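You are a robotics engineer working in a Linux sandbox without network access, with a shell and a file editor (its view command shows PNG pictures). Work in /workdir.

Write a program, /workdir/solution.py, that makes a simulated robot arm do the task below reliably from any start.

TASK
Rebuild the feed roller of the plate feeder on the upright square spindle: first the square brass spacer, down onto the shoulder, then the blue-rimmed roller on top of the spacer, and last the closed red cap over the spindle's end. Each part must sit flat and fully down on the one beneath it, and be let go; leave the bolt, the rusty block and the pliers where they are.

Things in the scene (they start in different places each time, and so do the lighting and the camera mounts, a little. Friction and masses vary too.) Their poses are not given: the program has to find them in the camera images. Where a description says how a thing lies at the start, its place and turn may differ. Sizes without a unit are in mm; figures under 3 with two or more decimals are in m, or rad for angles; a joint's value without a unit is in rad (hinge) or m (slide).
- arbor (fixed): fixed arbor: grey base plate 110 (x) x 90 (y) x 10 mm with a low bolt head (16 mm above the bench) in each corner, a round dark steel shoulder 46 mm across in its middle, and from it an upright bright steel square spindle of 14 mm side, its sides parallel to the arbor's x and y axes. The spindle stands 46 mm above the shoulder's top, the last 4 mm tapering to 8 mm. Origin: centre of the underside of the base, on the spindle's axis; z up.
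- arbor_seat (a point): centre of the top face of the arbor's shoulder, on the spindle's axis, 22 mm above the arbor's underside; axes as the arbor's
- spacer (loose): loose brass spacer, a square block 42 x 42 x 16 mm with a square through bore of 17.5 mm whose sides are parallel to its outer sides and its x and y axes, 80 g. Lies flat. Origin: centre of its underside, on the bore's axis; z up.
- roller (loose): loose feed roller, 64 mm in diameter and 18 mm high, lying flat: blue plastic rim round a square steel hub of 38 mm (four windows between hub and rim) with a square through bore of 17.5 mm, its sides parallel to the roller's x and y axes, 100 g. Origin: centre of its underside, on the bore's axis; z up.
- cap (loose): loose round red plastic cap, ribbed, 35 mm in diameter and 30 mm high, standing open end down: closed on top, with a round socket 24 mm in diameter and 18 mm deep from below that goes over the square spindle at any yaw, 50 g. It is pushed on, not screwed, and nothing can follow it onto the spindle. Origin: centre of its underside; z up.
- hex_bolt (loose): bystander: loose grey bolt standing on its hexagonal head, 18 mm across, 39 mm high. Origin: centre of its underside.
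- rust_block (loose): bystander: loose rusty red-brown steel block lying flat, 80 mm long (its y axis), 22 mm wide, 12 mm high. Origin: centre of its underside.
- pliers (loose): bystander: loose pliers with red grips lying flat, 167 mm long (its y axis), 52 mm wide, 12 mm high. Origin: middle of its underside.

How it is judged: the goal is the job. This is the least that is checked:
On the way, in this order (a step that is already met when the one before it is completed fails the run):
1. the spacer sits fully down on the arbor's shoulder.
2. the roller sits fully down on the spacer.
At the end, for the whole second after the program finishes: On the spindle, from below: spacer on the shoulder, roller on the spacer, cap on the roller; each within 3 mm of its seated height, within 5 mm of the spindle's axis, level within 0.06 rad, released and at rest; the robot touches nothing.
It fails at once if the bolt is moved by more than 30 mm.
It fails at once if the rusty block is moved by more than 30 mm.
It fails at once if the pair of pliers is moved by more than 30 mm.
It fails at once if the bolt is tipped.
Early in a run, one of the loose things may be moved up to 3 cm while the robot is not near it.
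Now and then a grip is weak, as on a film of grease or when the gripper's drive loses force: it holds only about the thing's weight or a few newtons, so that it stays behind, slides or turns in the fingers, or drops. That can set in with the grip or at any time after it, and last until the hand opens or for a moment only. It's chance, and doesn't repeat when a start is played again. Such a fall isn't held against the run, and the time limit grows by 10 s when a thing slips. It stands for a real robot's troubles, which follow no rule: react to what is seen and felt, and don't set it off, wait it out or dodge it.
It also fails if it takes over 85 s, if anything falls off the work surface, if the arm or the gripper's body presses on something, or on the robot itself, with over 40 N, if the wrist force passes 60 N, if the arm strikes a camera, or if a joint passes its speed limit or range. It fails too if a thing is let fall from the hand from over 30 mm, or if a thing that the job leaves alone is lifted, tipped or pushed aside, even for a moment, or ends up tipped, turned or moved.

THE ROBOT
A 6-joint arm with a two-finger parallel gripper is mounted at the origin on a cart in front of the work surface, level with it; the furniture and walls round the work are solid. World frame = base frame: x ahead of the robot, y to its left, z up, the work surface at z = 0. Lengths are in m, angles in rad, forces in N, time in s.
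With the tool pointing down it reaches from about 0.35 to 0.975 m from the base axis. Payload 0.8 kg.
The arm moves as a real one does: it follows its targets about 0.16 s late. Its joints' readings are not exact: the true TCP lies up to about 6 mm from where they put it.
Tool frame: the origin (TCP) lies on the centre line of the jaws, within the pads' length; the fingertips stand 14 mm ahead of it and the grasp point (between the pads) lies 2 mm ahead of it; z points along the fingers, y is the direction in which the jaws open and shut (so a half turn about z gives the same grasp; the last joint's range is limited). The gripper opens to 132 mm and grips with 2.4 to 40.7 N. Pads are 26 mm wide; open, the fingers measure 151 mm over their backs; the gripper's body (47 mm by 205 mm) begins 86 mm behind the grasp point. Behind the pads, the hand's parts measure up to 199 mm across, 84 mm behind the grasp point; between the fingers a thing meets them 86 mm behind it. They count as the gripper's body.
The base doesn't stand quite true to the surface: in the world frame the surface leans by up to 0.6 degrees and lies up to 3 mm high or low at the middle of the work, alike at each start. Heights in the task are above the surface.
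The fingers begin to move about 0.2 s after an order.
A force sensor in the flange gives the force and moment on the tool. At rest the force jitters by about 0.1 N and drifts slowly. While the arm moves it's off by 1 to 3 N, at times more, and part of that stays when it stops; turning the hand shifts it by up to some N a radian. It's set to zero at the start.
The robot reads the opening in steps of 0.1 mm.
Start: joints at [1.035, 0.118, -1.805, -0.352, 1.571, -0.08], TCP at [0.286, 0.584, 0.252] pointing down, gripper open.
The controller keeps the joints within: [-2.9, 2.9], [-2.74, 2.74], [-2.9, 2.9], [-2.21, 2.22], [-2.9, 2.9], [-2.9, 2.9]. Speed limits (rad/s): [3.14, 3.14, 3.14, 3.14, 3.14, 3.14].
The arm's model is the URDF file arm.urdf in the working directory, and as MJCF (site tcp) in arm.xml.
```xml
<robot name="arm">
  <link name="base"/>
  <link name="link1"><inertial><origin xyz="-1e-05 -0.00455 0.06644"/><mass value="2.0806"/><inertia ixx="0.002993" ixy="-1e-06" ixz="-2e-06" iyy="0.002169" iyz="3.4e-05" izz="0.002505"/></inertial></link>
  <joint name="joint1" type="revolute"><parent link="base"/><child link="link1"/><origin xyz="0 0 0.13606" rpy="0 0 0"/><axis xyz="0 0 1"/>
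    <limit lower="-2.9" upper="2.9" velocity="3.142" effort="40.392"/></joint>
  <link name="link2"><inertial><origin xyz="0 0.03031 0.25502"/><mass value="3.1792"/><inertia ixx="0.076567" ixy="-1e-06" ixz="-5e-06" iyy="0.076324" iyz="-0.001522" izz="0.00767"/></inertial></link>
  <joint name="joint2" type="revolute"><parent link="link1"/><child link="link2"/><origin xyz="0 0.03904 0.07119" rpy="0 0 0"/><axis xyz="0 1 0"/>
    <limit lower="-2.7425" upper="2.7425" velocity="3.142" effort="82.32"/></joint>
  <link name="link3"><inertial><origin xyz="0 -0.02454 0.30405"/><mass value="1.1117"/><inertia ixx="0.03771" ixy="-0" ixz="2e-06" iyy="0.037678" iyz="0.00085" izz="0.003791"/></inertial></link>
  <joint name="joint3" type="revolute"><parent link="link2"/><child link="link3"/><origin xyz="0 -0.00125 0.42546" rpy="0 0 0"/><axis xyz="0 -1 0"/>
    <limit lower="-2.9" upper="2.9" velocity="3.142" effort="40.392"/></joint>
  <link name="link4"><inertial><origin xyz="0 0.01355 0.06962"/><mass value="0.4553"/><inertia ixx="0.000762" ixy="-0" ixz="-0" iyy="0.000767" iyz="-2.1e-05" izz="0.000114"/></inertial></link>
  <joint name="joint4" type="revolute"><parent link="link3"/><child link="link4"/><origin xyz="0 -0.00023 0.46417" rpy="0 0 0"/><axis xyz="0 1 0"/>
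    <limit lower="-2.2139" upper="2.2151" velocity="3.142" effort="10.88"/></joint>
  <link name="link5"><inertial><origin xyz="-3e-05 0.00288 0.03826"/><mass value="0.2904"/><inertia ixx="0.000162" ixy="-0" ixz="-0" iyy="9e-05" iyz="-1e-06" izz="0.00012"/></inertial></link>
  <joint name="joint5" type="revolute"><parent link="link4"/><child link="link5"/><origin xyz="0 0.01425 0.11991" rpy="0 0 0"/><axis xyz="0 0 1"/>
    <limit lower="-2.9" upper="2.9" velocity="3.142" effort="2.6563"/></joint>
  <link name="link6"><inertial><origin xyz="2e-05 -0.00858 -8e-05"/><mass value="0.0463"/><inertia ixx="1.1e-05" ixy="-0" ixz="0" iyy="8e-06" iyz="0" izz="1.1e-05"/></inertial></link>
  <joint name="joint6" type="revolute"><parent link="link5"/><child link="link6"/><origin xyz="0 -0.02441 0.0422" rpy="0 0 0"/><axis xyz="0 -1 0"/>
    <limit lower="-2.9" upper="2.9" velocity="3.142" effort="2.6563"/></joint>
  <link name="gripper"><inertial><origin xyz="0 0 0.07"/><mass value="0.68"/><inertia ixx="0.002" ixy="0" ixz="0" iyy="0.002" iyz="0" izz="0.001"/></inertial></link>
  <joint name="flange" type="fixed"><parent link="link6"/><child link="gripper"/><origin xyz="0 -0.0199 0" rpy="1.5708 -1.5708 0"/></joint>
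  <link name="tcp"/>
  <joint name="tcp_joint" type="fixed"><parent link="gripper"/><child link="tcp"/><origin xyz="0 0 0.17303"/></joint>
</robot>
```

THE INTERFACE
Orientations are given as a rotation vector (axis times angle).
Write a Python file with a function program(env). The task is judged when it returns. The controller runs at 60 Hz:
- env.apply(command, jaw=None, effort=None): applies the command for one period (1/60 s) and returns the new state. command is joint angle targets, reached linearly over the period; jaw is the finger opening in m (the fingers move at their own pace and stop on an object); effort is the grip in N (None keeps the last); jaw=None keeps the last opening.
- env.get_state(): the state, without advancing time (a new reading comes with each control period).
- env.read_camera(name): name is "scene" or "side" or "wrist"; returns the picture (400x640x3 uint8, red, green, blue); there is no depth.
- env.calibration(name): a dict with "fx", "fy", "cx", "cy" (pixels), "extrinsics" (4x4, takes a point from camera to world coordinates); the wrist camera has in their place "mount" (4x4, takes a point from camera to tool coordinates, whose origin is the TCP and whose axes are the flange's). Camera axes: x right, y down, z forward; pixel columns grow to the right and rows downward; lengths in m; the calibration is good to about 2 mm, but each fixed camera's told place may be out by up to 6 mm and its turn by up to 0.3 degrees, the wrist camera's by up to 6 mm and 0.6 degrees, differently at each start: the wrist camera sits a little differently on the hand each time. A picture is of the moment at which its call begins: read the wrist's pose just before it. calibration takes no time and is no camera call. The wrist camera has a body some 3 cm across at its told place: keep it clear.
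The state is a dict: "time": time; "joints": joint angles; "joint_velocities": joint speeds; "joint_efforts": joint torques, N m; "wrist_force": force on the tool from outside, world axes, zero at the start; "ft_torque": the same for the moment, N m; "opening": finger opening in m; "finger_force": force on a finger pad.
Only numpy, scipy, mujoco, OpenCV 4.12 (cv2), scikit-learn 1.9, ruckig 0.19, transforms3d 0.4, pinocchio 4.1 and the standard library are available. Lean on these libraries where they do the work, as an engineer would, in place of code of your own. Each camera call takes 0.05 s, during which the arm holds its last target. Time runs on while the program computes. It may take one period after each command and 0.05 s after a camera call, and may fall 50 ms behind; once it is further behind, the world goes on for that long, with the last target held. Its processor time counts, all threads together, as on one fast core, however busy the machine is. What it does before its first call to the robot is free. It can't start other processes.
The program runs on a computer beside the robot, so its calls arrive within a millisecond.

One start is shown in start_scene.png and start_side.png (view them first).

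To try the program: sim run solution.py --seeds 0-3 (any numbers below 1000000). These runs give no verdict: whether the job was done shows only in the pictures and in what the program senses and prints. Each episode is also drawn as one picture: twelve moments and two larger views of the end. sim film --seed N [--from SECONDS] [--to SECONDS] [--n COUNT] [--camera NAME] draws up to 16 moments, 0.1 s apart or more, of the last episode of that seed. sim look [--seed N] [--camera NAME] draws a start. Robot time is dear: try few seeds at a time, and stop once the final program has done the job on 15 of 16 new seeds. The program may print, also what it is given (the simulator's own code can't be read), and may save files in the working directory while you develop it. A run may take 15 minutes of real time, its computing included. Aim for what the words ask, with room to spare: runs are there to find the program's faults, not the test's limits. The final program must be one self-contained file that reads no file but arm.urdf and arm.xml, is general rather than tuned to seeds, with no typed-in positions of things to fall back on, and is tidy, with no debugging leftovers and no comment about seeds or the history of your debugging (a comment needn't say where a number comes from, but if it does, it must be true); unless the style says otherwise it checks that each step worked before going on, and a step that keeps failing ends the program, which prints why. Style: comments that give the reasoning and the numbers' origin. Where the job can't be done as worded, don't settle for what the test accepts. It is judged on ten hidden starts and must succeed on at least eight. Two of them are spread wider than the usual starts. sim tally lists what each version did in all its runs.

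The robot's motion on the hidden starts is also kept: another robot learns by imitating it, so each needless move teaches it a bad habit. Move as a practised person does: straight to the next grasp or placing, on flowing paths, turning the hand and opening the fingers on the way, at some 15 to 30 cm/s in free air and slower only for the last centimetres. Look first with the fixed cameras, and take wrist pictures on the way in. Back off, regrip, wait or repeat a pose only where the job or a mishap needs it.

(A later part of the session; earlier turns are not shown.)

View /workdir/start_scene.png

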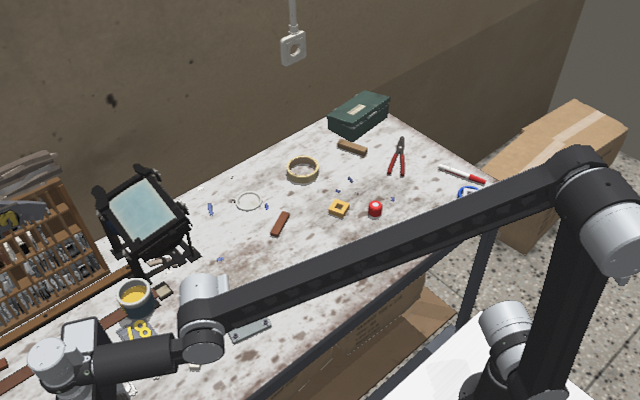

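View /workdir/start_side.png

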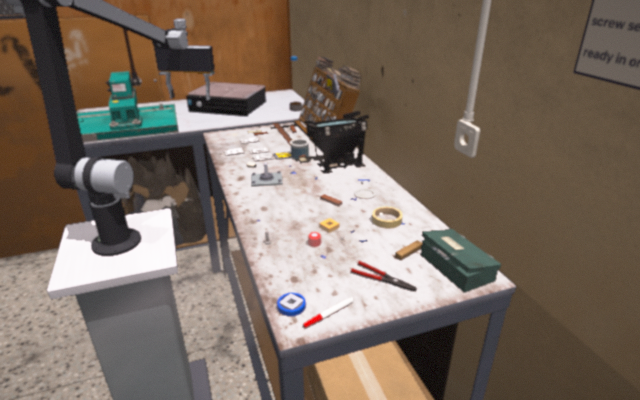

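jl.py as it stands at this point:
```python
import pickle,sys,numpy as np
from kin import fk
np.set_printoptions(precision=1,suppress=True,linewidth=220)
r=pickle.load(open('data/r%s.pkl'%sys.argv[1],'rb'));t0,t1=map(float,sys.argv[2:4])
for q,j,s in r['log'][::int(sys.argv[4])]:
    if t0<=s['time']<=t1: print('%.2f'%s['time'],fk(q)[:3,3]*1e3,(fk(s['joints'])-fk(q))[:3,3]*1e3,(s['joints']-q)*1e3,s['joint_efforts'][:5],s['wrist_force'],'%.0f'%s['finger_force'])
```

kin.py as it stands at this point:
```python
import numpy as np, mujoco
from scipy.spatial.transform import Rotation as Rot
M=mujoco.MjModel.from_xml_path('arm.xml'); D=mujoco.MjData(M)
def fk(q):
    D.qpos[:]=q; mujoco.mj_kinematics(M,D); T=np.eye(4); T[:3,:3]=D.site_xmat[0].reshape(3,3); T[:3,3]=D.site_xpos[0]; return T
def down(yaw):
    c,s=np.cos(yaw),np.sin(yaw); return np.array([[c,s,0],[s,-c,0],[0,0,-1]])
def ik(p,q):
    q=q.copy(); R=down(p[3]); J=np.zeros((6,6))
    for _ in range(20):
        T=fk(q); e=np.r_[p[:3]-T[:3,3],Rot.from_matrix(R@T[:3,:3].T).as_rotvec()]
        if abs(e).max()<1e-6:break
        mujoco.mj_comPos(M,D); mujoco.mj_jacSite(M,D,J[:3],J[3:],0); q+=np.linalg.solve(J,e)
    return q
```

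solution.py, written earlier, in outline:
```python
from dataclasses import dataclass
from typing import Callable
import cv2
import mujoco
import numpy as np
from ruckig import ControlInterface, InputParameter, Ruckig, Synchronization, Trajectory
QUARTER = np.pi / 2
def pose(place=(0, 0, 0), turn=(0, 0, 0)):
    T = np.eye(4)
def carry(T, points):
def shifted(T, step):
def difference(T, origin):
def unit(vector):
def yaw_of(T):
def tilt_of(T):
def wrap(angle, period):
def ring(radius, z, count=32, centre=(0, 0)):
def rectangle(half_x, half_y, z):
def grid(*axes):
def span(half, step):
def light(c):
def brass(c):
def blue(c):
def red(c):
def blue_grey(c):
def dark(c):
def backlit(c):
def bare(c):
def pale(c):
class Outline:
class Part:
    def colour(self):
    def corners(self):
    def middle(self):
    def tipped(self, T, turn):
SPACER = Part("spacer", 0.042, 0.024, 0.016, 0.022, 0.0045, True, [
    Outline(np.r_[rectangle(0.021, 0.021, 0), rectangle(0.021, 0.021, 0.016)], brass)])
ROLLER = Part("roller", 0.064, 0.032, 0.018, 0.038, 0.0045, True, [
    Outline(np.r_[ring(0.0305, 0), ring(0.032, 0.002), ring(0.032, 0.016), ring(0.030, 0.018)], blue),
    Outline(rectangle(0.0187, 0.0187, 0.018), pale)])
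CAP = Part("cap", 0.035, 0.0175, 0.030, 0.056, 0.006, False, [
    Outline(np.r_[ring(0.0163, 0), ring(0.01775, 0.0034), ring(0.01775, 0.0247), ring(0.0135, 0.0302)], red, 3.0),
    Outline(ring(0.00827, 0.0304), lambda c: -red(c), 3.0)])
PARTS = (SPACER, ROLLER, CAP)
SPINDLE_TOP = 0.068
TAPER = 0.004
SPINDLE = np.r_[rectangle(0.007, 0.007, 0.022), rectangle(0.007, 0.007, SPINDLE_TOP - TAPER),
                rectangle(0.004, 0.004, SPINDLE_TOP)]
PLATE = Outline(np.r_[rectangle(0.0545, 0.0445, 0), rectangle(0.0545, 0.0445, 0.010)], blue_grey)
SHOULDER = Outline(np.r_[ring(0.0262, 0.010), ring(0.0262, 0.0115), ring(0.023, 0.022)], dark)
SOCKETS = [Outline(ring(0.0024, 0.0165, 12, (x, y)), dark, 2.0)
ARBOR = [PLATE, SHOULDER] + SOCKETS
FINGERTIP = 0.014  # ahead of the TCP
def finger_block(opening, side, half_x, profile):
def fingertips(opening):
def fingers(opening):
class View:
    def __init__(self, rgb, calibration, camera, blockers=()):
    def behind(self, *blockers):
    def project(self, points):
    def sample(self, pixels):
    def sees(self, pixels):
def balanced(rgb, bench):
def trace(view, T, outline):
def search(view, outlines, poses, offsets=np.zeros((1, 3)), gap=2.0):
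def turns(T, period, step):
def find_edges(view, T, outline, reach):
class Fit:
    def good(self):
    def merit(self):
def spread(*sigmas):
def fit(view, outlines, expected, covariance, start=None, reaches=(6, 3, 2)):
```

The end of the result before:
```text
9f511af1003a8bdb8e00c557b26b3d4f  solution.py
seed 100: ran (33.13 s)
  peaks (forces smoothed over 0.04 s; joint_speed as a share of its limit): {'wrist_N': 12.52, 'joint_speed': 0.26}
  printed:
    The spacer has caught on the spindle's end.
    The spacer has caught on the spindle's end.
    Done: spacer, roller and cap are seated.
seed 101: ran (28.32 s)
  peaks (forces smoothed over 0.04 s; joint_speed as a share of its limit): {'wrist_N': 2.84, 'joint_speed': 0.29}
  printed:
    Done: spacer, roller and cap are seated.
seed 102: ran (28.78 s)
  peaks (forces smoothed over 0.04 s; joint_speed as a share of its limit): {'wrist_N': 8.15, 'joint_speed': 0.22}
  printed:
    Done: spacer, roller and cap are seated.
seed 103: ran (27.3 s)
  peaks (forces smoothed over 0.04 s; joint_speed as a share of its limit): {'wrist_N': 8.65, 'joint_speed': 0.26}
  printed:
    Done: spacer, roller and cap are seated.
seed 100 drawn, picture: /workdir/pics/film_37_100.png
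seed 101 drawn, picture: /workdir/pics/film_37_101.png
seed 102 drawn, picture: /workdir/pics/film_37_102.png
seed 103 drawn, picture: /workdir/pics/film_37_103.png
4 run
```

```bash
cd /workdir && export OMP_NUM_THREADS=1; sim run dbg.py --seeds 100 | tee o.txt; T=$(grep -o 'rec [0-9]*' o.txt | cut -c5-); python show.py $T fp 0 14
```

View /workdir/m1.png

```text
seed 100: ran (33.13 s)
  peaks (forces smoothed over 0.04 s; joint_speed as a share of its limit): {'wrist_N': 12.52, 'joint_speed': 0.26}
  printed:
    [9.38] The spacer has caught on the spindle's end.
    [11.97] The spacer has caught on the spindle's end.
    [15.45] spacer vs seat [-0.2  1.2  1.3] tilt 0.022
    [22.53] roller vs seat [2.4 0.8 1.5] tilt 0.007
    [31.22] cap vs seat [2.1 1.1 1.9] tilt 0.010
    [31.83] Done: spacer, roller and cap are seated.
    rec 9183 reach@4.9 grip@5.3 bring@8.1 slide@9.4=False slide@12.0=False slide@15.0=True let_g@15.3 is_se@15.4=True reach@18.0 grip@18.3 bring@20.3 slide@22.1=True let_g@22.4 is_se@22.5=True reach@26.2 grip@26.6 bring@29.6 slide@30.8=True let_g@31.1 is_se@31.2=True
    entry 2.9mm/1.07s 1.9mm/1.93s 1.9mm/1.08s 0.4mm/0.63s 1.1mm/0.72s
seed 100 drawn, picture: /workdir/pics/film_38_100.png
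1 run
 0.00 sight_hand  pic2  [-3.7 -0.5 -0.3] axis [2.1 2.3] yaw 0.4 sd [0.1 0.1 0.1 3.  3.9] ag 0.66 n 141
 2.62 sight_arbor pic3  [544.3 224.4  -4.2] axis [ 1.7 -0.4] yaw -31.6 sd [0.1 0.4 0.7 5.3 5.7] ag 0.30 n 59
 3.17 sight_part  pic5  [ 521.5 -205.3   -5.2] axis [-0.4  1.3] yaw -41.8 sd [0.5 1.  2.2 9.8 9.8] ag 0.40 n 27
 3.17 sight_part  pic5  [ 521.4 -205.3   -5.4] axis [-0.5  1.5] yaw -41.5 sd [0.5 0.9 2.2 9.8 9.8] ag 0.40 n 27
 3.47 sight_part  pic6  [ 522.  -204.1   -3.7] axis [0.8 1.7] yaw -41.4 sd [7.5 6.6 1.1 9.9 9.9] ag 0.45 n 30
 3.47 sight_part  pic6  [ 522.  -204.    -3.3] axis [0.6 1.6] yaw -41.4 sd [7.5 6.6 1.1 9.9 9.9] ag 0.44 n 30
 3.72 sight_part  pic7  [ 521.2 -201.7    2.8] axis [4.1 0.9] yaw -41.2 sd [0.2 0.1 0.8 9.9 9.5] ag 0.84 n 56
 3.72 sight_part  pic7  [ 521.2 -201.7    2.8] axis [3.9 0.8] yaw -41.2 sd [0.2 0.1 0.8 9.9 9.5] ag 0.84 n 56
 4.48 sight_part  pic8  [ 521.  -200.4   -0.8] axis [1.2 2.3] yaw -40.9 sd [0.2 0.2 0.5 9.5 9.4] ag 1.00 n 71
 4.48 sight_part  pic8  [ 521.  -200.4   -0.8] axis [1.2 2.3] yaw -40.9 sd [0.2 0.2 0.5 9.5 9.4] ag 1.00 n 71
 7.20 fit_grasp   pic9  [ 0.3 -0.3 18.2] axis [0.5 0.3] yaw 0.7 sd [0.1 0.1 0.2 2.9 4.9] ag 1.00 n 96
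 7.20 fit_grasp   pic9  [ 0.8 -0.3 17.6] axis [-38.2   0.8] yaw 0.6 sd [ 0.2  0.1  0.3  2.9 16.3] ag 1.00 n 96
 7.20 sight_arbor pic9  [540.3 231.7  -3.5] axis [-0.7 -0. ] yaw -31.3 sd [0.2 0.3 0.5 4.6 4.2] ag 0.45 n 108
 7.65 fit_grasp   pic10 [ 0.4 -0.3 18. ] axis [0.5 0.4] yaw 0.6 sd [0.1 0.1 0.2 2.9 4.9] ag 1.00 n 96
 7.65 fit_grasp   pic10 [ 0.9 -0.4 17.3] axis [-40.8   0.9] yaw 0.5 sd [ 0.2  0.1  0.3  2.9 16.1] ag 1.00 n 96
 7.65 sight_arbor pic10 [541.6 227.9   1. ] axis [-5.6  9.5] yaw -31.2 sd [0.1 0.1 0.5 5.2 5. ] ag 0.68 n 123
 8.12 fit_grasp   pic11 [ 0.4 -0.3 18. ] axis [0.7 0.4] yaw 0.5 sd [0.1 0.1 0.2 2.9 4.9] ag 1.00 n 96
 8.12 fit_grasp   pic11 [ 0.9 -0.4 17.3] axis [-38.1   0.9] yaw 0.5 sd [ 0.2  0.1  0.3  2.9 16.3] ag 1.00 n 96
 8.12 fit_arbor   pic11 [542.2 226.6   1. ] axis [-4.8  5.5] yaw -31.6 sd [0.1 0.1 0.3 4.8 4.7] ag 0.97 n 153
 9.88 fit_grasp   pic12 [ 0.4 -0.3 17.9] axis [0.6 0.4] yaw 0.5 sd [0.1 0.1 0.2 2.9 4.9] ag 1.00 n 96
 9.88 fit_grasp   pic12 [ 1.  -0.4 17.2] axis [-38.7   1.1] yaw 0.5 sd [ 0.2  0.1  0.3  2.9 16.3] ag 1.00 n 96
 9.88 fit_arbor   pic12 [541.5 225.9   1.2] axis [-2.8  1.8] yaw -31.5 sd [0.1 0.1 0.3 4.4 4.2] ag 0.99 n 155
12.48 fit_grasp   pic13 [ 0.4 -0.3 17.9] axis [0.7 0.5] yaw 0.5 sd [0.1 0.1 0.2 2.9 4.9] ag 1.00 n 96
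12.48 fit_grasp   pic13 [ 1.  -0.4 17.1] axis [-43.1   1.1] yaw 0.5 sd [ 0.2  0.1  0.3  2.9 16. ] ag 1.00 n 96
12.48 fit_arbor   pic13 [541.5 225.7   1.4] axis [-1.8 -0.6] yaw -31.5 sd [0.1 0.1 0.3 4.2 4. ] ag 1.00 n 153
```

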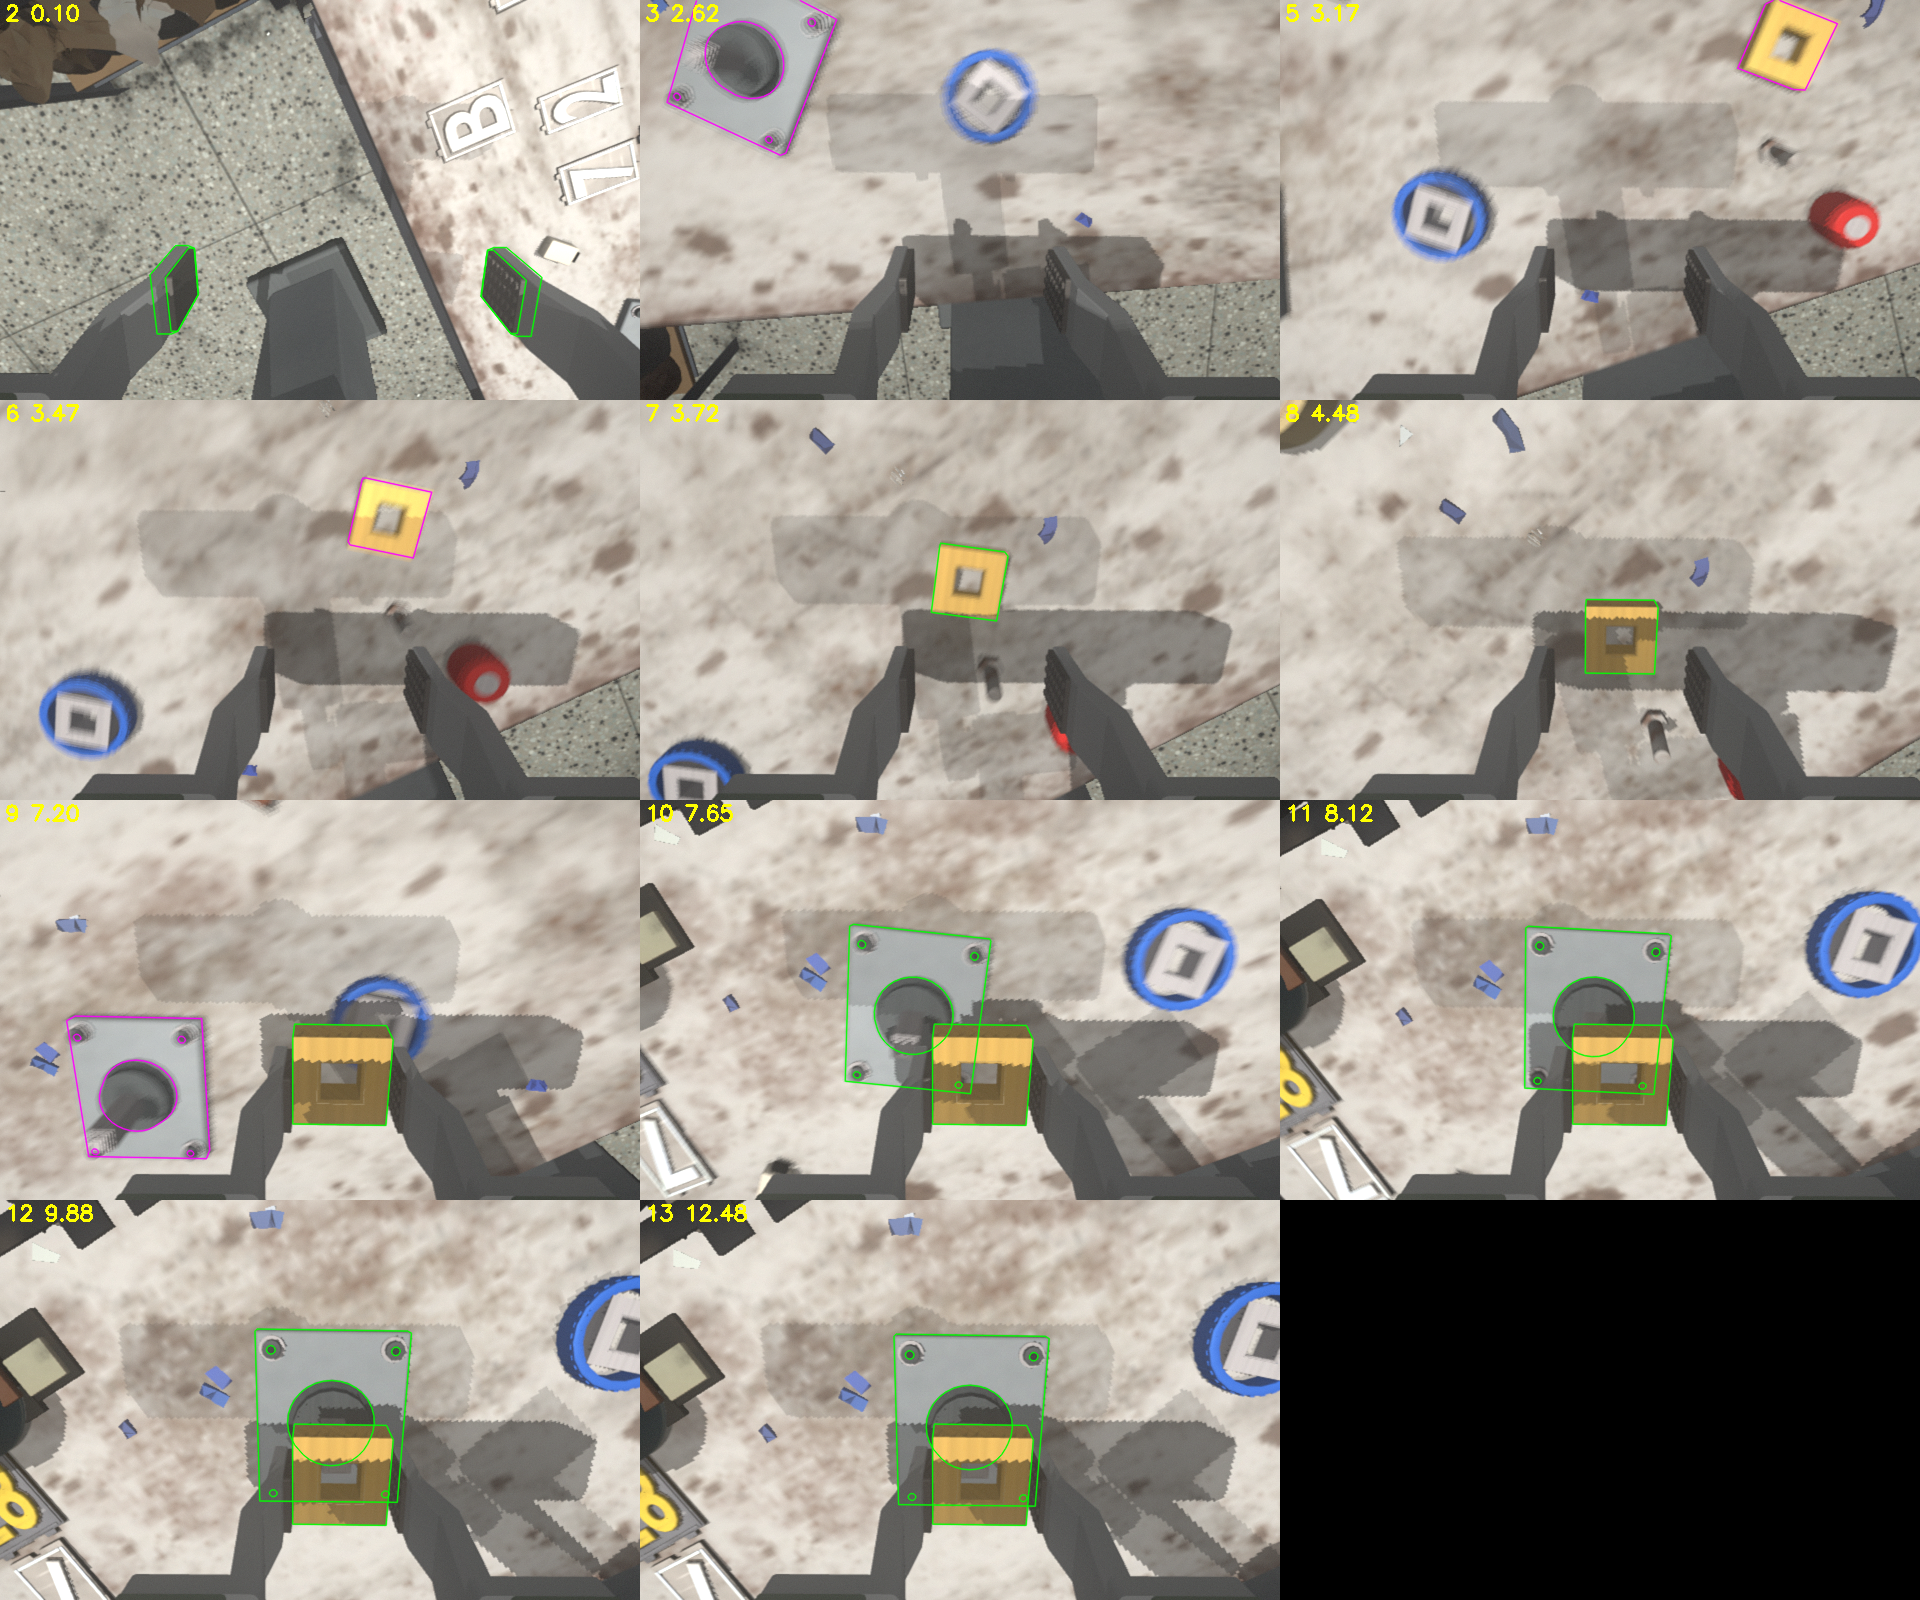

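```bash
cd /workdir && export OMP_NUM_THREADS=1; python jl.py 9183 7.5 14 4; cat > t20.py <<'E'
import pickle,glob,os
from solution import *
from kin import fk
np.set_printoptions(precision=1,suppress=True,linewidth=220)
for f in sorted(glob.glob('data/r*.pkl'),key=os.path.getmtime):
    r=pickle.load(open(f,'rb'))
    if 'fits' not in r: continue
    F={x['pic']:x for x in r['fits'] if x['who'] in('fit_arbor','sight_arbor') and x['ag']>.25}
    P=[];V=[];A=[]
    for p,x in F.items():
        st=r['pics'][p][1];T=fk(st['joints']);U=fk(st['joints']+1e-3*np.array(st['joint_velocities']))
        q=x['pose'][:3,3];V.append((carry(U@np.linalg.inv(T),q)-q)[:2]/1e-3);P.append(q[:2]);A.append(x['ag'])
    P=np.array(P);V=np.array(V);A=np.array(A);v=V-V.mean(0);p=P-P.mean(0);tau=(v*p).sum()/(v*v).sum();s=np.hypot(*V.T)
    print(f[6:10],'tau %.0f ms'%(tau*1e3),'res %.1f'%((p-tau*v).std()*1e3),'ag fast',A[s>.17].round(2).tolist(),'speeds',(s[:9]*100).round())
E
python t20.py
```

```text
7.52 [530.7 195.7 109.4] [ -5.1 -27.9  -1.6] [-47.6 -26.9 -33.3  -3.3   2.5 -23.6] [ 0.5 -6.2 13.2 -1.3  0.1] [-2.3  1.5 -0.4] 30
7.58 [530.8 202.5 109.4] [ -5.3 -20.   -1.5] [-35.7 -22.7 -28.7  -3.    9.2 -21.8] [ 0.5 -6.7 13.1 -1.3 -0.1] [-2.9  1.7 -0.7] 30
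7.65 [530.8 207.  109.4] [ -5.  -15.   -1.6] [-26.1 -18.2 -23.7  -2.2   7.3 -19.7] [ 1.5 -6.8 13.3 -1.3 -0.1] [-3.8  1.2 -1.3] 30
7.77 [530.9 208.3 108.6] [-3.5 -4.3 -0.1] [ -8.2 -10.4 -11.4   0.7   6.7 -11.8] [ 0.8 -6.8 13.2 -1.3 -0.2] [-3.4  1.9 -1.1] 30
7.83 [531.8 210.2 106.5] [-2.9 -4.7  2.3] [ -6.8 -13.7  -8.9   5.4   0.9 -22.1] [ 1.5 -6.6 13.  -1.5 -0.1] [-3.3  1.4 -0.7] 30
7.90 [533.7 214.  104.1] [-4.  -6.5  3.8] [ -9.  -19.7 -11.3  10.1   0.4 -41.4] [ 1.4 -6.3 13.1 -2.6 -0.1] [-3.4  1.  -0.4] 30
7.97 [536.  218.7 101.8] [-5.4 -9.   3.9] [-12.3 -24.4 -15.8  12.3  -0.1 -56.9] [ 1.6 -6.7 13.5 -2.8 -0.1] [-3.3  1.8 -0.9] 30
8.03 [538.2 223.3  99.5] [ -5.8 -10.9   4. ] [-14.1 -26.6 -18.2  12.4  -2.9 -60.5] [ 1.6 -7.  13.5 -2.7 -0.1] [-3.8  1.6 -1.1] 30
8.10 [540.2 227.3  96.6] [ -5.3 -11.3   4.9] [-14.  -27.6 -17.4  13.7  -5.3 -50.5] [ 1.5 -7.2 13.2 -2.7 -0.1] [-3.8  0.8 -1.1] 30
8.22 [540.9 228.2  93.1] [-3.  -4.5  4.4] [ -6.  -17.   -6.4  13.8   0.3 -19.4] [ 1.4 -7.9 13.1 -2.8 -0.1] [-2.7  1.7 -0.6] 30
8.28 [541.1 227.5  90.7] [-2.3 -0.9  4.7] [ -1.1 -13.6  -1.8  14.2   2.3 -11.3] [ 0.9 -7.7 13.  -2.8 -0.1] [-3.2  1.7 -0.5] 30
8.35 [535.9 225.2  83.9] [4.1 1.9 9.6] [  0.4 -10.3  11.   11.9   1.7  -7.2] [ 1.5 -7.7 11.4 -2.6 -0.1] [-3.2  1.6 -0.8] 30
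8.42 [538.6 226.   86.2] [1.6 0.5 4.6] [ 0.4 -5.8  5.2  8.2 -1.1 -3.8] [ 1.  -8.1  8.3 -2.8 -0.1] [-3.1  2.2 -1.4] 30
8.48 [539.5 226.3  87.1] [1.  0.4 2.4] [ 0.5 -2.5  3.4  4.8 -0.9 -1.8] [ 0.9 -8.2  8.6 -2.9 -0. ] [-3.4  2.1 -1.3] 30
8.55 [539.4 226.2  87. ] [1.9 1.  2.6] [ 0.4 -1.2  4.3  1.6  0.6 -0.8] [ 0.8 -7.7  8.4 -2.8 -0.1] [-3.5  1.9 -0.5] 30
8.62 [539.8 226.4  87.4] [1.4 0.9 1.9] [ 0.5 -0.7  3.2  0.9  0.6 -0.3] [ 0.8 -7.8  7.9 -2.7 -0.1] [-3.4  2.1 -0.7] 30
8.68 [540.2 226.5  87.7] [0.9 0.7 1.2] [ 0.5 -0.3  2.4  1.   0.6 -0.1] [ 0.7 -8.   7.6 -2.8 -0.1] [-3.4  2.1 -0.7] 30
8.75 [540.3 226.5  87.9] [1.  0.8 1.3] [ 0.5 -0.2  2.3  0.1  0.8 -0. ] [ 0.7 -7.8  7.4 -2.7 -0.1] [-3.   1.7 -1.1] 30
8.82 [540.6 226.6  88.1] [0.8 0.8 1.1] [ 0.5 -0.2  1.9 -0.1  0.9  0. ] [ 0.6 -7.7  7.2 -2.7 -0.1] [-3.1  1.8 -1.1] 30
8.88 [541.2 226.8  88.7] [0.  0.3 0.3] [ 0.5 -0.3  0.4  0.4  0.1  0. ] [ 0.5 -7.7  7.  -2.7 -0.1] [-3.6  1.9 -0.9] 30
8.95 [541.4 226.9  88. ] [0.  0.4 1.2] [ 0.5 -2.   0.8  2.3  0.2  0. ] [ 0.5 -7.3  7.3 -2.8 -0.2] [-3.4  1.9 -0.7] 30
9.02 [541.4 226.9  86. ] [0.3 0.5 3.1] [ 0.5 -5.2  2.1  6.   0.3  0. ] [ 0.4 -7.4  7.  -2.7 -0.1] [-3.3  2.1 -0.6] 30
9.08 [541.4 226.9  84. ] [0.4 0.5 4.3] [ 0.5 -7.1  3.1  8.8  0.1  0. ] [ 0.4 -7.6  6.3 -2.8 -0.1] [-3.6  2.  -0.5] 30
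9.15 [541.4 226.9  82. ] [0.7 0.6 5. ] [ 0.5 -7.9  4.1 10.4  0.4  0. ] [ 0.3 -7.7  6.  -2.8 -0.1] [-4.1  1.9 -0.9] 30
9.22 [541.4 226.9  80. ] [1.1 0.6 5.5] [ 0.5 -8.5  4.5 10.4  0.1  0. ] [ 0.1 -7.6  5.8 -2.7 -0.1] [-3.   1.6 -0.4] 30
9.28 [541.4 226.9  78. ] [0.6 0.5 5.1] [ 0.5 -8.6  3.9 11.2 -0.1  0. ] [ 0.1 -7.8  6.  -2.8 -0.1] [-3.2  1.7 -1. ] 30
9.35 [541.4 226.9  76. ] [1.8 0.6 6.6] [ 0.7 -9.6  5.1  9.5 -1.9  0.9] [ 0.  -6.3  4.9 -2.4 -0.1] [-5.4  1.6  3.7] 30
9.42 [541.4 226.9  82.7] [ 3.4 -0.3 -0.1] [  0.4   5.4   2.3 -11.9  -7.3   0.5] [-0.1 -4.2  4.1 -2.4  0. ] [-9.   0.2 10.4] 30
9.48 [541.4 226.9  83.7] [ 3.4 -0.3 -1. ] [  1.    7.3   1.7 -14.8  -8.9  -1.4] [ -0.1 -12.5   5.2  -1.1   0.1] [-9.3  0.4 10.1] 30
9.55 [541.4 226.9  86.2] [ 3.3 -0.3 -3.5] [  0.3  11.8   0.4 -20.   -6.8  -1.4] [ -0.1 -14.7   5.9  -0.8   0. ] [-4.9  1.5  5.5] 30
9.62 [541.4 226.9  88.8] [ 2.5 -0.5 -6. ] [  0.3  15.5  -1.  -21.7  -6.5  -1.4] [ -0.1 -16.7   6.6  -0.7   0.1] [-2.4  2.3  2.6] 30
9.68 [541.4 226.9  89.9] [-1.5 -1.5 -9.2] [  0.3  14.9  -4.8 -11.5  -5.4  -1.4] [ -0.1 -19.3   7.2  -1.3   0.1] [-3.4  1.8 -1.5] 30
9.75 [541.4 226.9  89.9] [-2.4 -1.6 -8.6] [ 0.3 12.5 -4.  -4.3 -4.4 -2.6] [ -0.2 -20.2   8.2  -1.6   0.1] [-3.5  1.9 -2.3] 30
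9.82 [541.4 226.9  89.9] [-1.2 -0.9 -5.2] [ 0.3  7.8 -3.1 -5.3 -3.1 -1.9] [ -0.2 -17.7   8.8  -1.1   0.1] [-2.6  2.2 -0. ] 30
9.88 [541.4 226.9  89.9] [-2.8 -0.8 -5.3] [ 0.3  5.3 -4.8 -1.1 -0.3 -1.4] [ -0.2 -18.9   9.4  -1.3   0.1] [-3.5  1.8 -1. ] 30
10.00 [541.5 226.6  89.9] [-2.3  0.3 -3.3] [ 0.7  2.8 -3.7 -0.9  2.7  0.2] [ -0.3 -18.3  10.6  -1.3   0.1] [-3.   1.7 -0.8] 30
10.07 [542.1 225.8  89.9] [-3.1  1.1 -2.8] [ 2.4  1.1 -4.7 -0.7  2.7  3. ] [ -0.9 -18.4  11.3  -1.3  -0.1] [-3.5  1.9 -0.8] 30
10.13 [542.7 224.9  89.9] [-4.2  1.8 -3.1] [ 4.2  0.3 -5.8  0.2  2.6  5.8] [ -1.6 -19.1  12.2  -1.4  -0.1] [-3.6  1.6 -1.3] 30
10.20 [542.9 224.7  89.9] [-3.9  2.2 -2.6] [ 4.  -0.1 -5.5 -0.3  4.1  4.3] [ -1.7 -18.5  13.3  -1.3  -0.1] [-3.8  2.3 -1.3] 30
10.27 [542.9 224.7  89.9] [-3.4  1.2 -2.5] [ 2.9 -0.  -5.  -0.   2.1  2.4] [ -1.6 -18.6  13.2  -1.3  -0.1] [-3.8  2.  -1.3] 30
10.33 [542.9 224.7  89.9] [-2.4  0.2 -2. ] [ 1.8 -0.1 -4.1 -0.  -0.8  1.3] [ -1.4 -18.6  13.1  -1.3  -0.1] [-4.1  2.1 -1.4] 30
10.40 [542.9 224.7  89.9] [-1.4 -0.1 -1.2] [ 1.3 -0.1 -2.7 -0.2 -2.   0.7] [ -1.5 -18.7  12.9  -1.3  -0. ] [-3.9  2.3 -0.9] 30
10.47 [539.9 223.8  87. ] [2.1 0.8 2.2] [ 0.9 -0.1  4.2 -0.3 -1.6  0.4] [ -1.5 -18.7  13.   -1.2   0. ] [-3.5  1.8 -0.8] 30
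10.53 [537.8 223.1  85. ] [4.4 1.4 4.4] [ 0.6 -0.1  8.5 -0.3 -1.5  0.2] [ -1.5 -18.7  10.5  -1.2   0. ] [-3.3  2.  -0.5] 30
10.60 [540.2 223.9  87.3] [1.8 0.5 1.8] [ 0.4 -0.   3.7  0.3 -1.5  0.1] [ -1.5 -18.7   8.8  -1.3   0.1] [-3.5  1.9 -0.6] 30
10.67 [540.4 224.   87.5] [1.6 0.3 1.6] [ 0.2 -0.1  3.1  0.2 -1.4  0.1] [ -1.5 -18.7   9.2  -1.3   0.1] [-3.4  2.1 -0.7] 30
10.73 [540.4 223.9  87.5] [1.8 0.4 1.8] [ 0.1 -0.1  3.4  0.  -0.9  0.1] [ -1.5 -18.6   8.9  -1.3   0.1] [-3.4  2.2 -0.5] 30
10.80 [540.8 224.1  87.8] [1.3 0.3 1.2] [ 0.  -0.1  2.5  0.3 -0.6  0. ] [ -1.5 -18.6   8.5  -1.4   0.1] [-3.3  1.9 -1. ] 30
10.87 [541.  224.1  88.1] [1.  0.2 1. ] [-0.  -0.1  2.   0.2 -0.5  0. ] [ -1.6 -18.6   8.3  -1.4   0.1] [-3.2  2.  -1.1] 30
10.93 [541.2 224.2  88.3] [1.  0.2 1. ] [-0.1 -0.1  1.9  0.  -0.3  0. ] [ -1.5 -18.5   8.2  -1.4   0.1] [-3.6  2.  -0.8] 30
11.00 [541.4 224.3  88.4] [0.6 0.1 0.6] [-0.1 -0.1  1.3  0.3 -0.3  0. ] [ -1.5 -18.5   8.   -1.4   0.1] [-3.5  2.3 -0.9] 30
11.07 [541.5 224.3  88.6] [0.6 0.1 0.6] [-0.1 -0.1  1.1  0.2 -0.2  0. ] [ -1.6 -18.5   7.9  -1.4   0.1] [-3.7  2.1 -1. ] 30
11.13 [541.6 224.3  88.7] [0.6 0.1 0.6] [-0.1 -0.1  1.   0.1 -0.2  0. ] [ -1.5 -18.5   7.8  -1.5   0.1] [-3.4  2.5 -0.9] 30
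11.20 [541.7 224.4  88.8] [0.3 0.  0.3] [-0.1 -0.1  0.7  0.2 -0.1  0. ] [ -1.5 -18.5   7.6  -1.5   0.1] [-3.3  2.5 -0.7] 30
11.27 [541.8 224.4  88.8] [0.3 0.  0.3] [-0.1 -0.1  0.6  0.2 -0.1  0. ] [ -1.5 -18.4   7.6  -1.5   0.1] [-3.4  2.3 -1.1] 30
11.33 [541.8 224.4  88.9] [0.3 0.  0.3] [-0.1 -0.1  0.6  0.1 -0.1  0. ] [ -1.4 -18.4   7.5  -1.5   0.1] [-3.3  2.5 -1. ] 30
11.40 [542.4 224.6  89.4] [-0.4 -0.2 -0.3] [-0.1 -0.1 -0.6  0.2 -0.1  0. ] [ -1.5 -18.4   7.5  -1.5   0.2] [-3.4  1.9 -1. ] 30
11.47 [542.8 224.7  89.3] [-0.8 -0.3 -0.2] [-0.1 -1.2 -1.2  1.6 -0.1  0. ] [ -1.4 -18.2   8.   -1.6   0.1] [-3.   2.1 -0.9] 30
11.53 [542.9 224.7  87.5] [-0.8 -0.3  1.7] [-0.1 -4.6 -0.1  6.  -0.1  0. ] [ -1.4 -16.4   8.2  -2.    0.1] [-3.2  2.2 -1. ] 30
11.60 [542.9 224.7  85.5] [-0.8 -0.3  3.6] [-0.1 -8.4  0.9 11.  -0.1  0. ] [ -1.5 -12.3   7.9  -2.8   0.1] [-3.3  2.3 -1.1] 30
11.67 [542.9 224.7  83.5] [-0.2 -0.1  6. ] [ -0.1 -12.2   1.8  12.5  -0.1   0. ] [-1.4 -7.6  7.4 -2.8  0.1] [-4.   2.2 -2. ] 30
11.73 [542.9 224.7  81.5] [1.4 0.5 8.7] [  0.  -14.5   3.9  11.1   0.1  -0. ] [-1.4 -7.2  6.7 -2.6  0.1] [-2.9  2.2 -1.2] 30
11.80 [542.9 224.7  79.5] [1.6 0.7 9. ] [ -0.  -14.7   4.6  11.8   0.8   0. ] [-1.4 -7.4  5.7 -2.7  0.1] [-3.8  2.  -0.9] 30
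11.87 [542.9 224.7  77.5] [1.2 0.7 8.1] [ -0.1 -13.6   4.4  12.5   1.4   0. ] [-1.4 -7.9  6.1 -2.8  0. ] [-3.6  1.8 -0.7] 30
11.93 [542.9 224.7  75.5] [1.2 0.7 7.5] [ -0.  -12.5   4.3  12.    1.5   0. ] [-1.4 -7.8  5.9 -2.7  0.1] [-2.7  2.1 -0.7] 30
12.00 [542.9 224.7  82.7] [ 2.   1.7 -0.1] [  0.3   4.1   1.4 -10.3   3.8  -0.9] [-1.4 -4.6  4.7 -2.9 -0.1] [-10.8   0.2  10.4] 30
12.07 [542.9 224.7  83.7] [ 2.   1.7 -1. ] [  0.3   6.    0.7 -13.    3.8  -0.8] [ -1.4 -12.7   6.   -1.4  -0. ] [-11.   -0.2  11. ] 30
12.13 [542.9 224.7  86.2] [ 1.9  1.7 -3.5] [  0.3  10.6  -0.7 -18.6   3.8  -0.8] [ -1.4 -15.1   6.7  -1.   -0.1] [-6.   1.3  5.5] 30
12.20 [542.9 224.7  88.9] [ 1.4  1.3 -6.1] [ -0.3  14.5  -2.  -21.1   4.6  -0.7] [ -1.4 -17.5   7.5  -0.9  -0.1] [-2.8  2.3  2. ] 30
12.27 [542.9 224.7  90. ] [-1.1  0.  -7.9] [ -0.3  13.5  -4.  -12.6   2.5  -0.8] [ -1.4 -18.2   8.3  -1.3  -0.1] [-3.4  1.9 -0.7] 30
12.33 [542.9 224.7  90.1] [-3.6 -0.  -8.6] [-0.1 11.1 -5.7 -4.6  5.3 -0.8] [ -1.3 -20.3   9.3  -1.6  -0.2] [-4.1  2.1 -2.5] 30
12.40 [542.9 224.7  90.1] [-2.1 -0.5 -5.7] [-0.   7.4 -4.1 -4.4  0.5 -0.8] [ -1.3 -18.1  10.1  -1.2  -0.1] [-3.4  1.6 -0.2] 30
12.47 [542.9 224.7  90.1] [-1.9 -1.2 -4.3] [-0.9  4.6 -4.2 -3.  -0.  -0.8] [ -1.3 -18.   10.7  -1.2  -0.1] [-3.1  2.4 -0.4] 30
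12.58 [542.7 224.8  90.1] [-2.4 -1.6 -4. ] [-1.1  3.  -4.6 -0.2 -0.8 -1.1] [ -1.  -19.   12.   -1.4  -0. ] [-3.2  2.2 -1.4] 30
12.65 [538.5 224.6  87.4] [ 2.4 -1.1 -0.1] [-3.   3.7  4.1 -0.4 -0.1 -2.7] [ -0.5 -18.3  12.4  -1.3  -0. ] [-3.1  2.8 -0.9] 30
12.72 [535.3 225.2  86.1] [ 5.2 -1.7  1.3] [-5.6  5.4  9.3  1.3  0.4 -4.5] [  1.1 -19.2   9.   -1.3  -0. ] [-3.4  2.2 -1.6] 30
12.78 [537.7 226.5  89. ] [ 3.  -2.9 -0.5] [-6.3  4.4  4.6  1.3 -0.1 -3.7] [  1.6 -19.1   6.8  -1.5  -0. ] [-3.4  1.4 -1.9] 30
12.85 [538.2 226.7  89.6] [ 3.1 -2.5  0.8] [-5.4  2.   4.2  0.5 -1.  -2.1] [  1.5 -18.1   7.1  -1.7  -0. ] [-3.3  2.2 -1.1] 30
12.92 [538.3 226.7  89.6] [ 2.5 -1.7  1.3] [-4.   0.7  3.7  1.  -0.1 -1.1] [  1.4 -18.4   6.8  -1.8   0. ] [-3.7  2.2 -1.3] 30
12.98 [538.6 226.8  89.9] [ 1.7 -0.9  1. ] [-3.   0.4  2.9  1.3  1.6 -0.6] [  1.4 -18.8   6.4  -2.    0. ] [-3.6  1.9 -1.1] 30
13.05 [538.7 226.8  90.1] [ 1.7 -0.5  1.3] [-2.1  0.   2.9  0.9  1.  -0.3] [  1.4 -18.4   6.2  -2.1  -0.1] [-3.5  1.8 -0.6] 30
13.12 [538.8 226.8  90.1] [ 1.5 -0.2  1.2] [-1.5 -0.1  2.8  1.1  0.9 -0.2] [  1.4 -18.6   5.7  -2.2  -0.1] [-3.4  1.5 -0.8] 30
13.18 [538.8 226.8  90. ] [1.2 0.  1.1] [-1.  -0.1  2.4  1.   1.  -0.1] [  1.4 -18.6   6.   -2.3  -0.1] [-3.4  1.6 -0.7] 30
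13.25 [538.8 226.8  89.1] [0.7 0.1 1.6] [-0.6 -1.8  2.2  3.5  1.1 -0.1] [  1.4 -18.3   6.   -2.5  -0.1] [-3.6  1.9 -1.1] 30
13.32 [538.8 226.8  87.2] [ 0.2 -0.   3.1] [-0.3 -5.5  2.4  8.1  0.4 -0. ] [  1.4 -15.8   6.2  -2.8  -0.1] [-3.4  1.6 -1.2] 30
13.38 [538.8 226.8  85.2] [0.3 0.1 5.1] [-0.1 -9.4  2.6 10.2  0.3 -0. ] [  1.4 -11.3   6.1  -2.7  -0.1] [-3.8  1.9 -1.2] 30
13.45 [538.8 226.8  83.2] [0.7 0.3 7.3] [  0.1 -13.2   2.8  10.9   0.4  -0. ] [ 1.5 -7.2  6.  -2.7 -0.2] [-3.4  2.1 -0.8] 30
13.52 [538.8 226.8  81.2] [1.2 0.7 8.7] [  0.2 -14.9   3.5  10.7   0.6  -0. ] [ 1.4 -7.2  5.6 -2.6 -0.1] [-3.   2.3 -0.7] 30
13.58 [538.8 226.8  79.2] [0.9 0.4 8.2] [  0.2 -14.6   3.1  11.5   0.   -0. ] [ 1.4 -7.5  5.9 -2.7 -0.1] [-2.9  2.1 -0.9] 30
13.65 [538.8 226.8  77.2] [0.3 0.2 7. ] [  0.2 -13.5   2.3  12.1  -0.1  -0. ] [ 1.4 -7.8  6.1 -2.8 -0.1] [-3.5  2.3 -0.9] 30
13.72 [538.8 226.8  75.2] [1.  0.4 7.4] [  0.4 -13.    2.8   9.8  -0.6   1.2] [ 1.4 -6.5  5.6 -2.4 -0.1] [-3.7  1.7  1.1] 30
13.78 [538.8 226.8  73.2] [1.2 0.6 7.1] [  0.4 -11.9   3.9  10.7  -0.    1.1] [ 1.3 -7.2  5.3 -2.6 -0.1] [-1.8  2.8 -1.4] 30
13.85 [538.8 226.8  71.2] [ 0.  -1.5  4.9] [  0.4 -10.5   1.7  12.8  -7.9   1. ] [ 1.2 -8.3  6.3 -2.9  0. ] [-2.9  2.1 -1.3] 30
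13.92 [538.8 226.8  68.2] [ 0.  -1.7  5.4] [  0.2 -11.7   2.   14.6  -8.    1. ] [ 1.2 -7.9  5.9 -2.8  0.1] [-3.2  2.2 -1.4] 30
13.98 [538.8 226.8  63.8] [ 0.5 -0.8  8. ] [  0.4 -15.9   3.7  18.6  -5.1   0.9] [ 1.1 -7.5  5.5 -2.6  0.1] [-3.4  2.2 -0.2] 30
7988 tau 6 ms res 0.5 ag fast [0.97, 0.93, 0.94] speeds [28. 16.  3. 22. 11.  3. 27. 15.  2.]
4877 tau 0 ms res 0.4 ag fast [0.9, 0.95, 0.94, 0.91] speeds [27. 27. 10.  0. 28.  9.  1. 18.  5.]
5169 tau 2 ms res 0.6 ag fast [0.95, 0.99, 0.99, 0.99] speeds [27. 26.  9.  2. 27. 11.  3. 27.  9.]
4968 tau -0 ms res 0.2 ag fast [0.93, 0.94, 0.93] speeds [26.  9.  2. 27. 11.  2. 27. 12.  2.]
5513 tau 6 ms res 1.0 ag fast [0.93, 0.36, 0.99, 0.94] speeds [29. 27.  7.  2. 26. 10.  2. 27. 10.]
7676 tau 5 ms res 0.5 ag fast [0.89, 1.0] speeds [27. 27.  8.  2.  0.  0.  2.  0.  0.]
3820 tau 2 ms res 0.2 ag fast [0.98, 1.0, 1.0] speeds [29. 27. 11.  1.  0.  0.  0.  0.  1.]
5698 tau -1 ms res 0.3 ag fast [0.97, 1.0, 1.0] speeds [26. 13.  3.  1. 28. 16.  0.  2. 26.]
3822 tau 4 ms res 0.1 ag fast [0.95, 0.95, 0.93, 0.87] speeds [27. 26. 16.  2.  1. 26.  8.  2.  1.]
6083 tau 6 ms res 0.3 ag fast [0.91, 0.89, 0.84, 0.84] speeds [30. 26. 11.  2.  1.  1.  2. 26. 17.]
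7990 tau 2 ms res 0.5 ag fast [0.92, 0.99, 0.97, 0.96, 0.96] speeds [26. 25.  9.  1. 26. 11. 18.  3.  1.]
4068 tau 2 ms res 0.4 ag fast [0.92, 0.99, 1.0, 1.0, 1.0, 1.0, 1.0] speeds [26. 24. 30.  5. 21.  4.  2. 26.  3.]
0885 tau 11 ms res 0.6 ag fast [0.64, 0.76, 0.66, 0.7, 0.61] speeds [26. 11. 16. 20.  2.  1. 24. 15.  1.]
1342 tau 0 ms res 0.4 ag fast [0.98, 1.0, 1.0, 1.0] speeds [29. 26. 14.  1.  1. 27. 13.  2.  1.]
7181 tau -1 ms res 0.3 ag fast [0.98, 0.99, 1.0, 0.99] speeds [26. 26. 14.  3.  1. 26. 12.  3.  1.]
8227 tau -0 ms res 0.3 ag fast [0.97, 0.98, 0.99, 0.96, 0.99] speeds [30. 26. 18.  2.  2. 26. 16.  1.  0.]
6313 tau 0 ms res 0.2 ag fast [0.94, 1.0, 0.99, 0.99] speeds [25. 27. 11.  1.  1. 26. 13.  2.  2.]
2998 tau -1 ms res 0.3 ag fast [0.96, 0.98, 0.99, 0.98, 0.99] speeds [28. 26. 14.  1.  2. 26. 14.  3.  1.]
1315 tau -0 ms res 0.3 ag fast [0.97, 1.0, 1.0, 0.98] speeds [27. 26. 15.  3.  2. 15. 21.  4.  3.]
5463 tau 8 ms res 0.4 ag fast [0.9, 0.78, 0.83, 0.7, 0.81] speeds [26. 25. 20.  3.  1. 25. 16.  2.  2.]
2488 tau 7 ms res 0.4 ag fast [0.94, 0.85, 0.8, 0.95, 0.88] speeds [27. 26. 10.  2.  1. 26. 21.  2.  0.]
9121 tau 0 ms res 0.4 ag fast [0.97, 0.99] speeds [27. 26. 13.]
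6639 tau 0 ms res 0.4 ag fast [0.81, 0.99, 0.92, 0.91, 0.82] speeds [26. 26.  6. 19.  4.  1. 26. 13. 11.]
4200 tau 16 ms res 0.7 ag fast [0.62, 0.45, 0.45, 0.51, 0.48, 0.47] speeds [27. 26. 26. 13.  2.  4. 26.  9.  9.]
9183 tau 4 ms res 2.2 ag fast [0.3, 0.45, 0.47, 0.3] speeds [35. 26. 15.  7.  3.  3.  2. 24.  9.]
```

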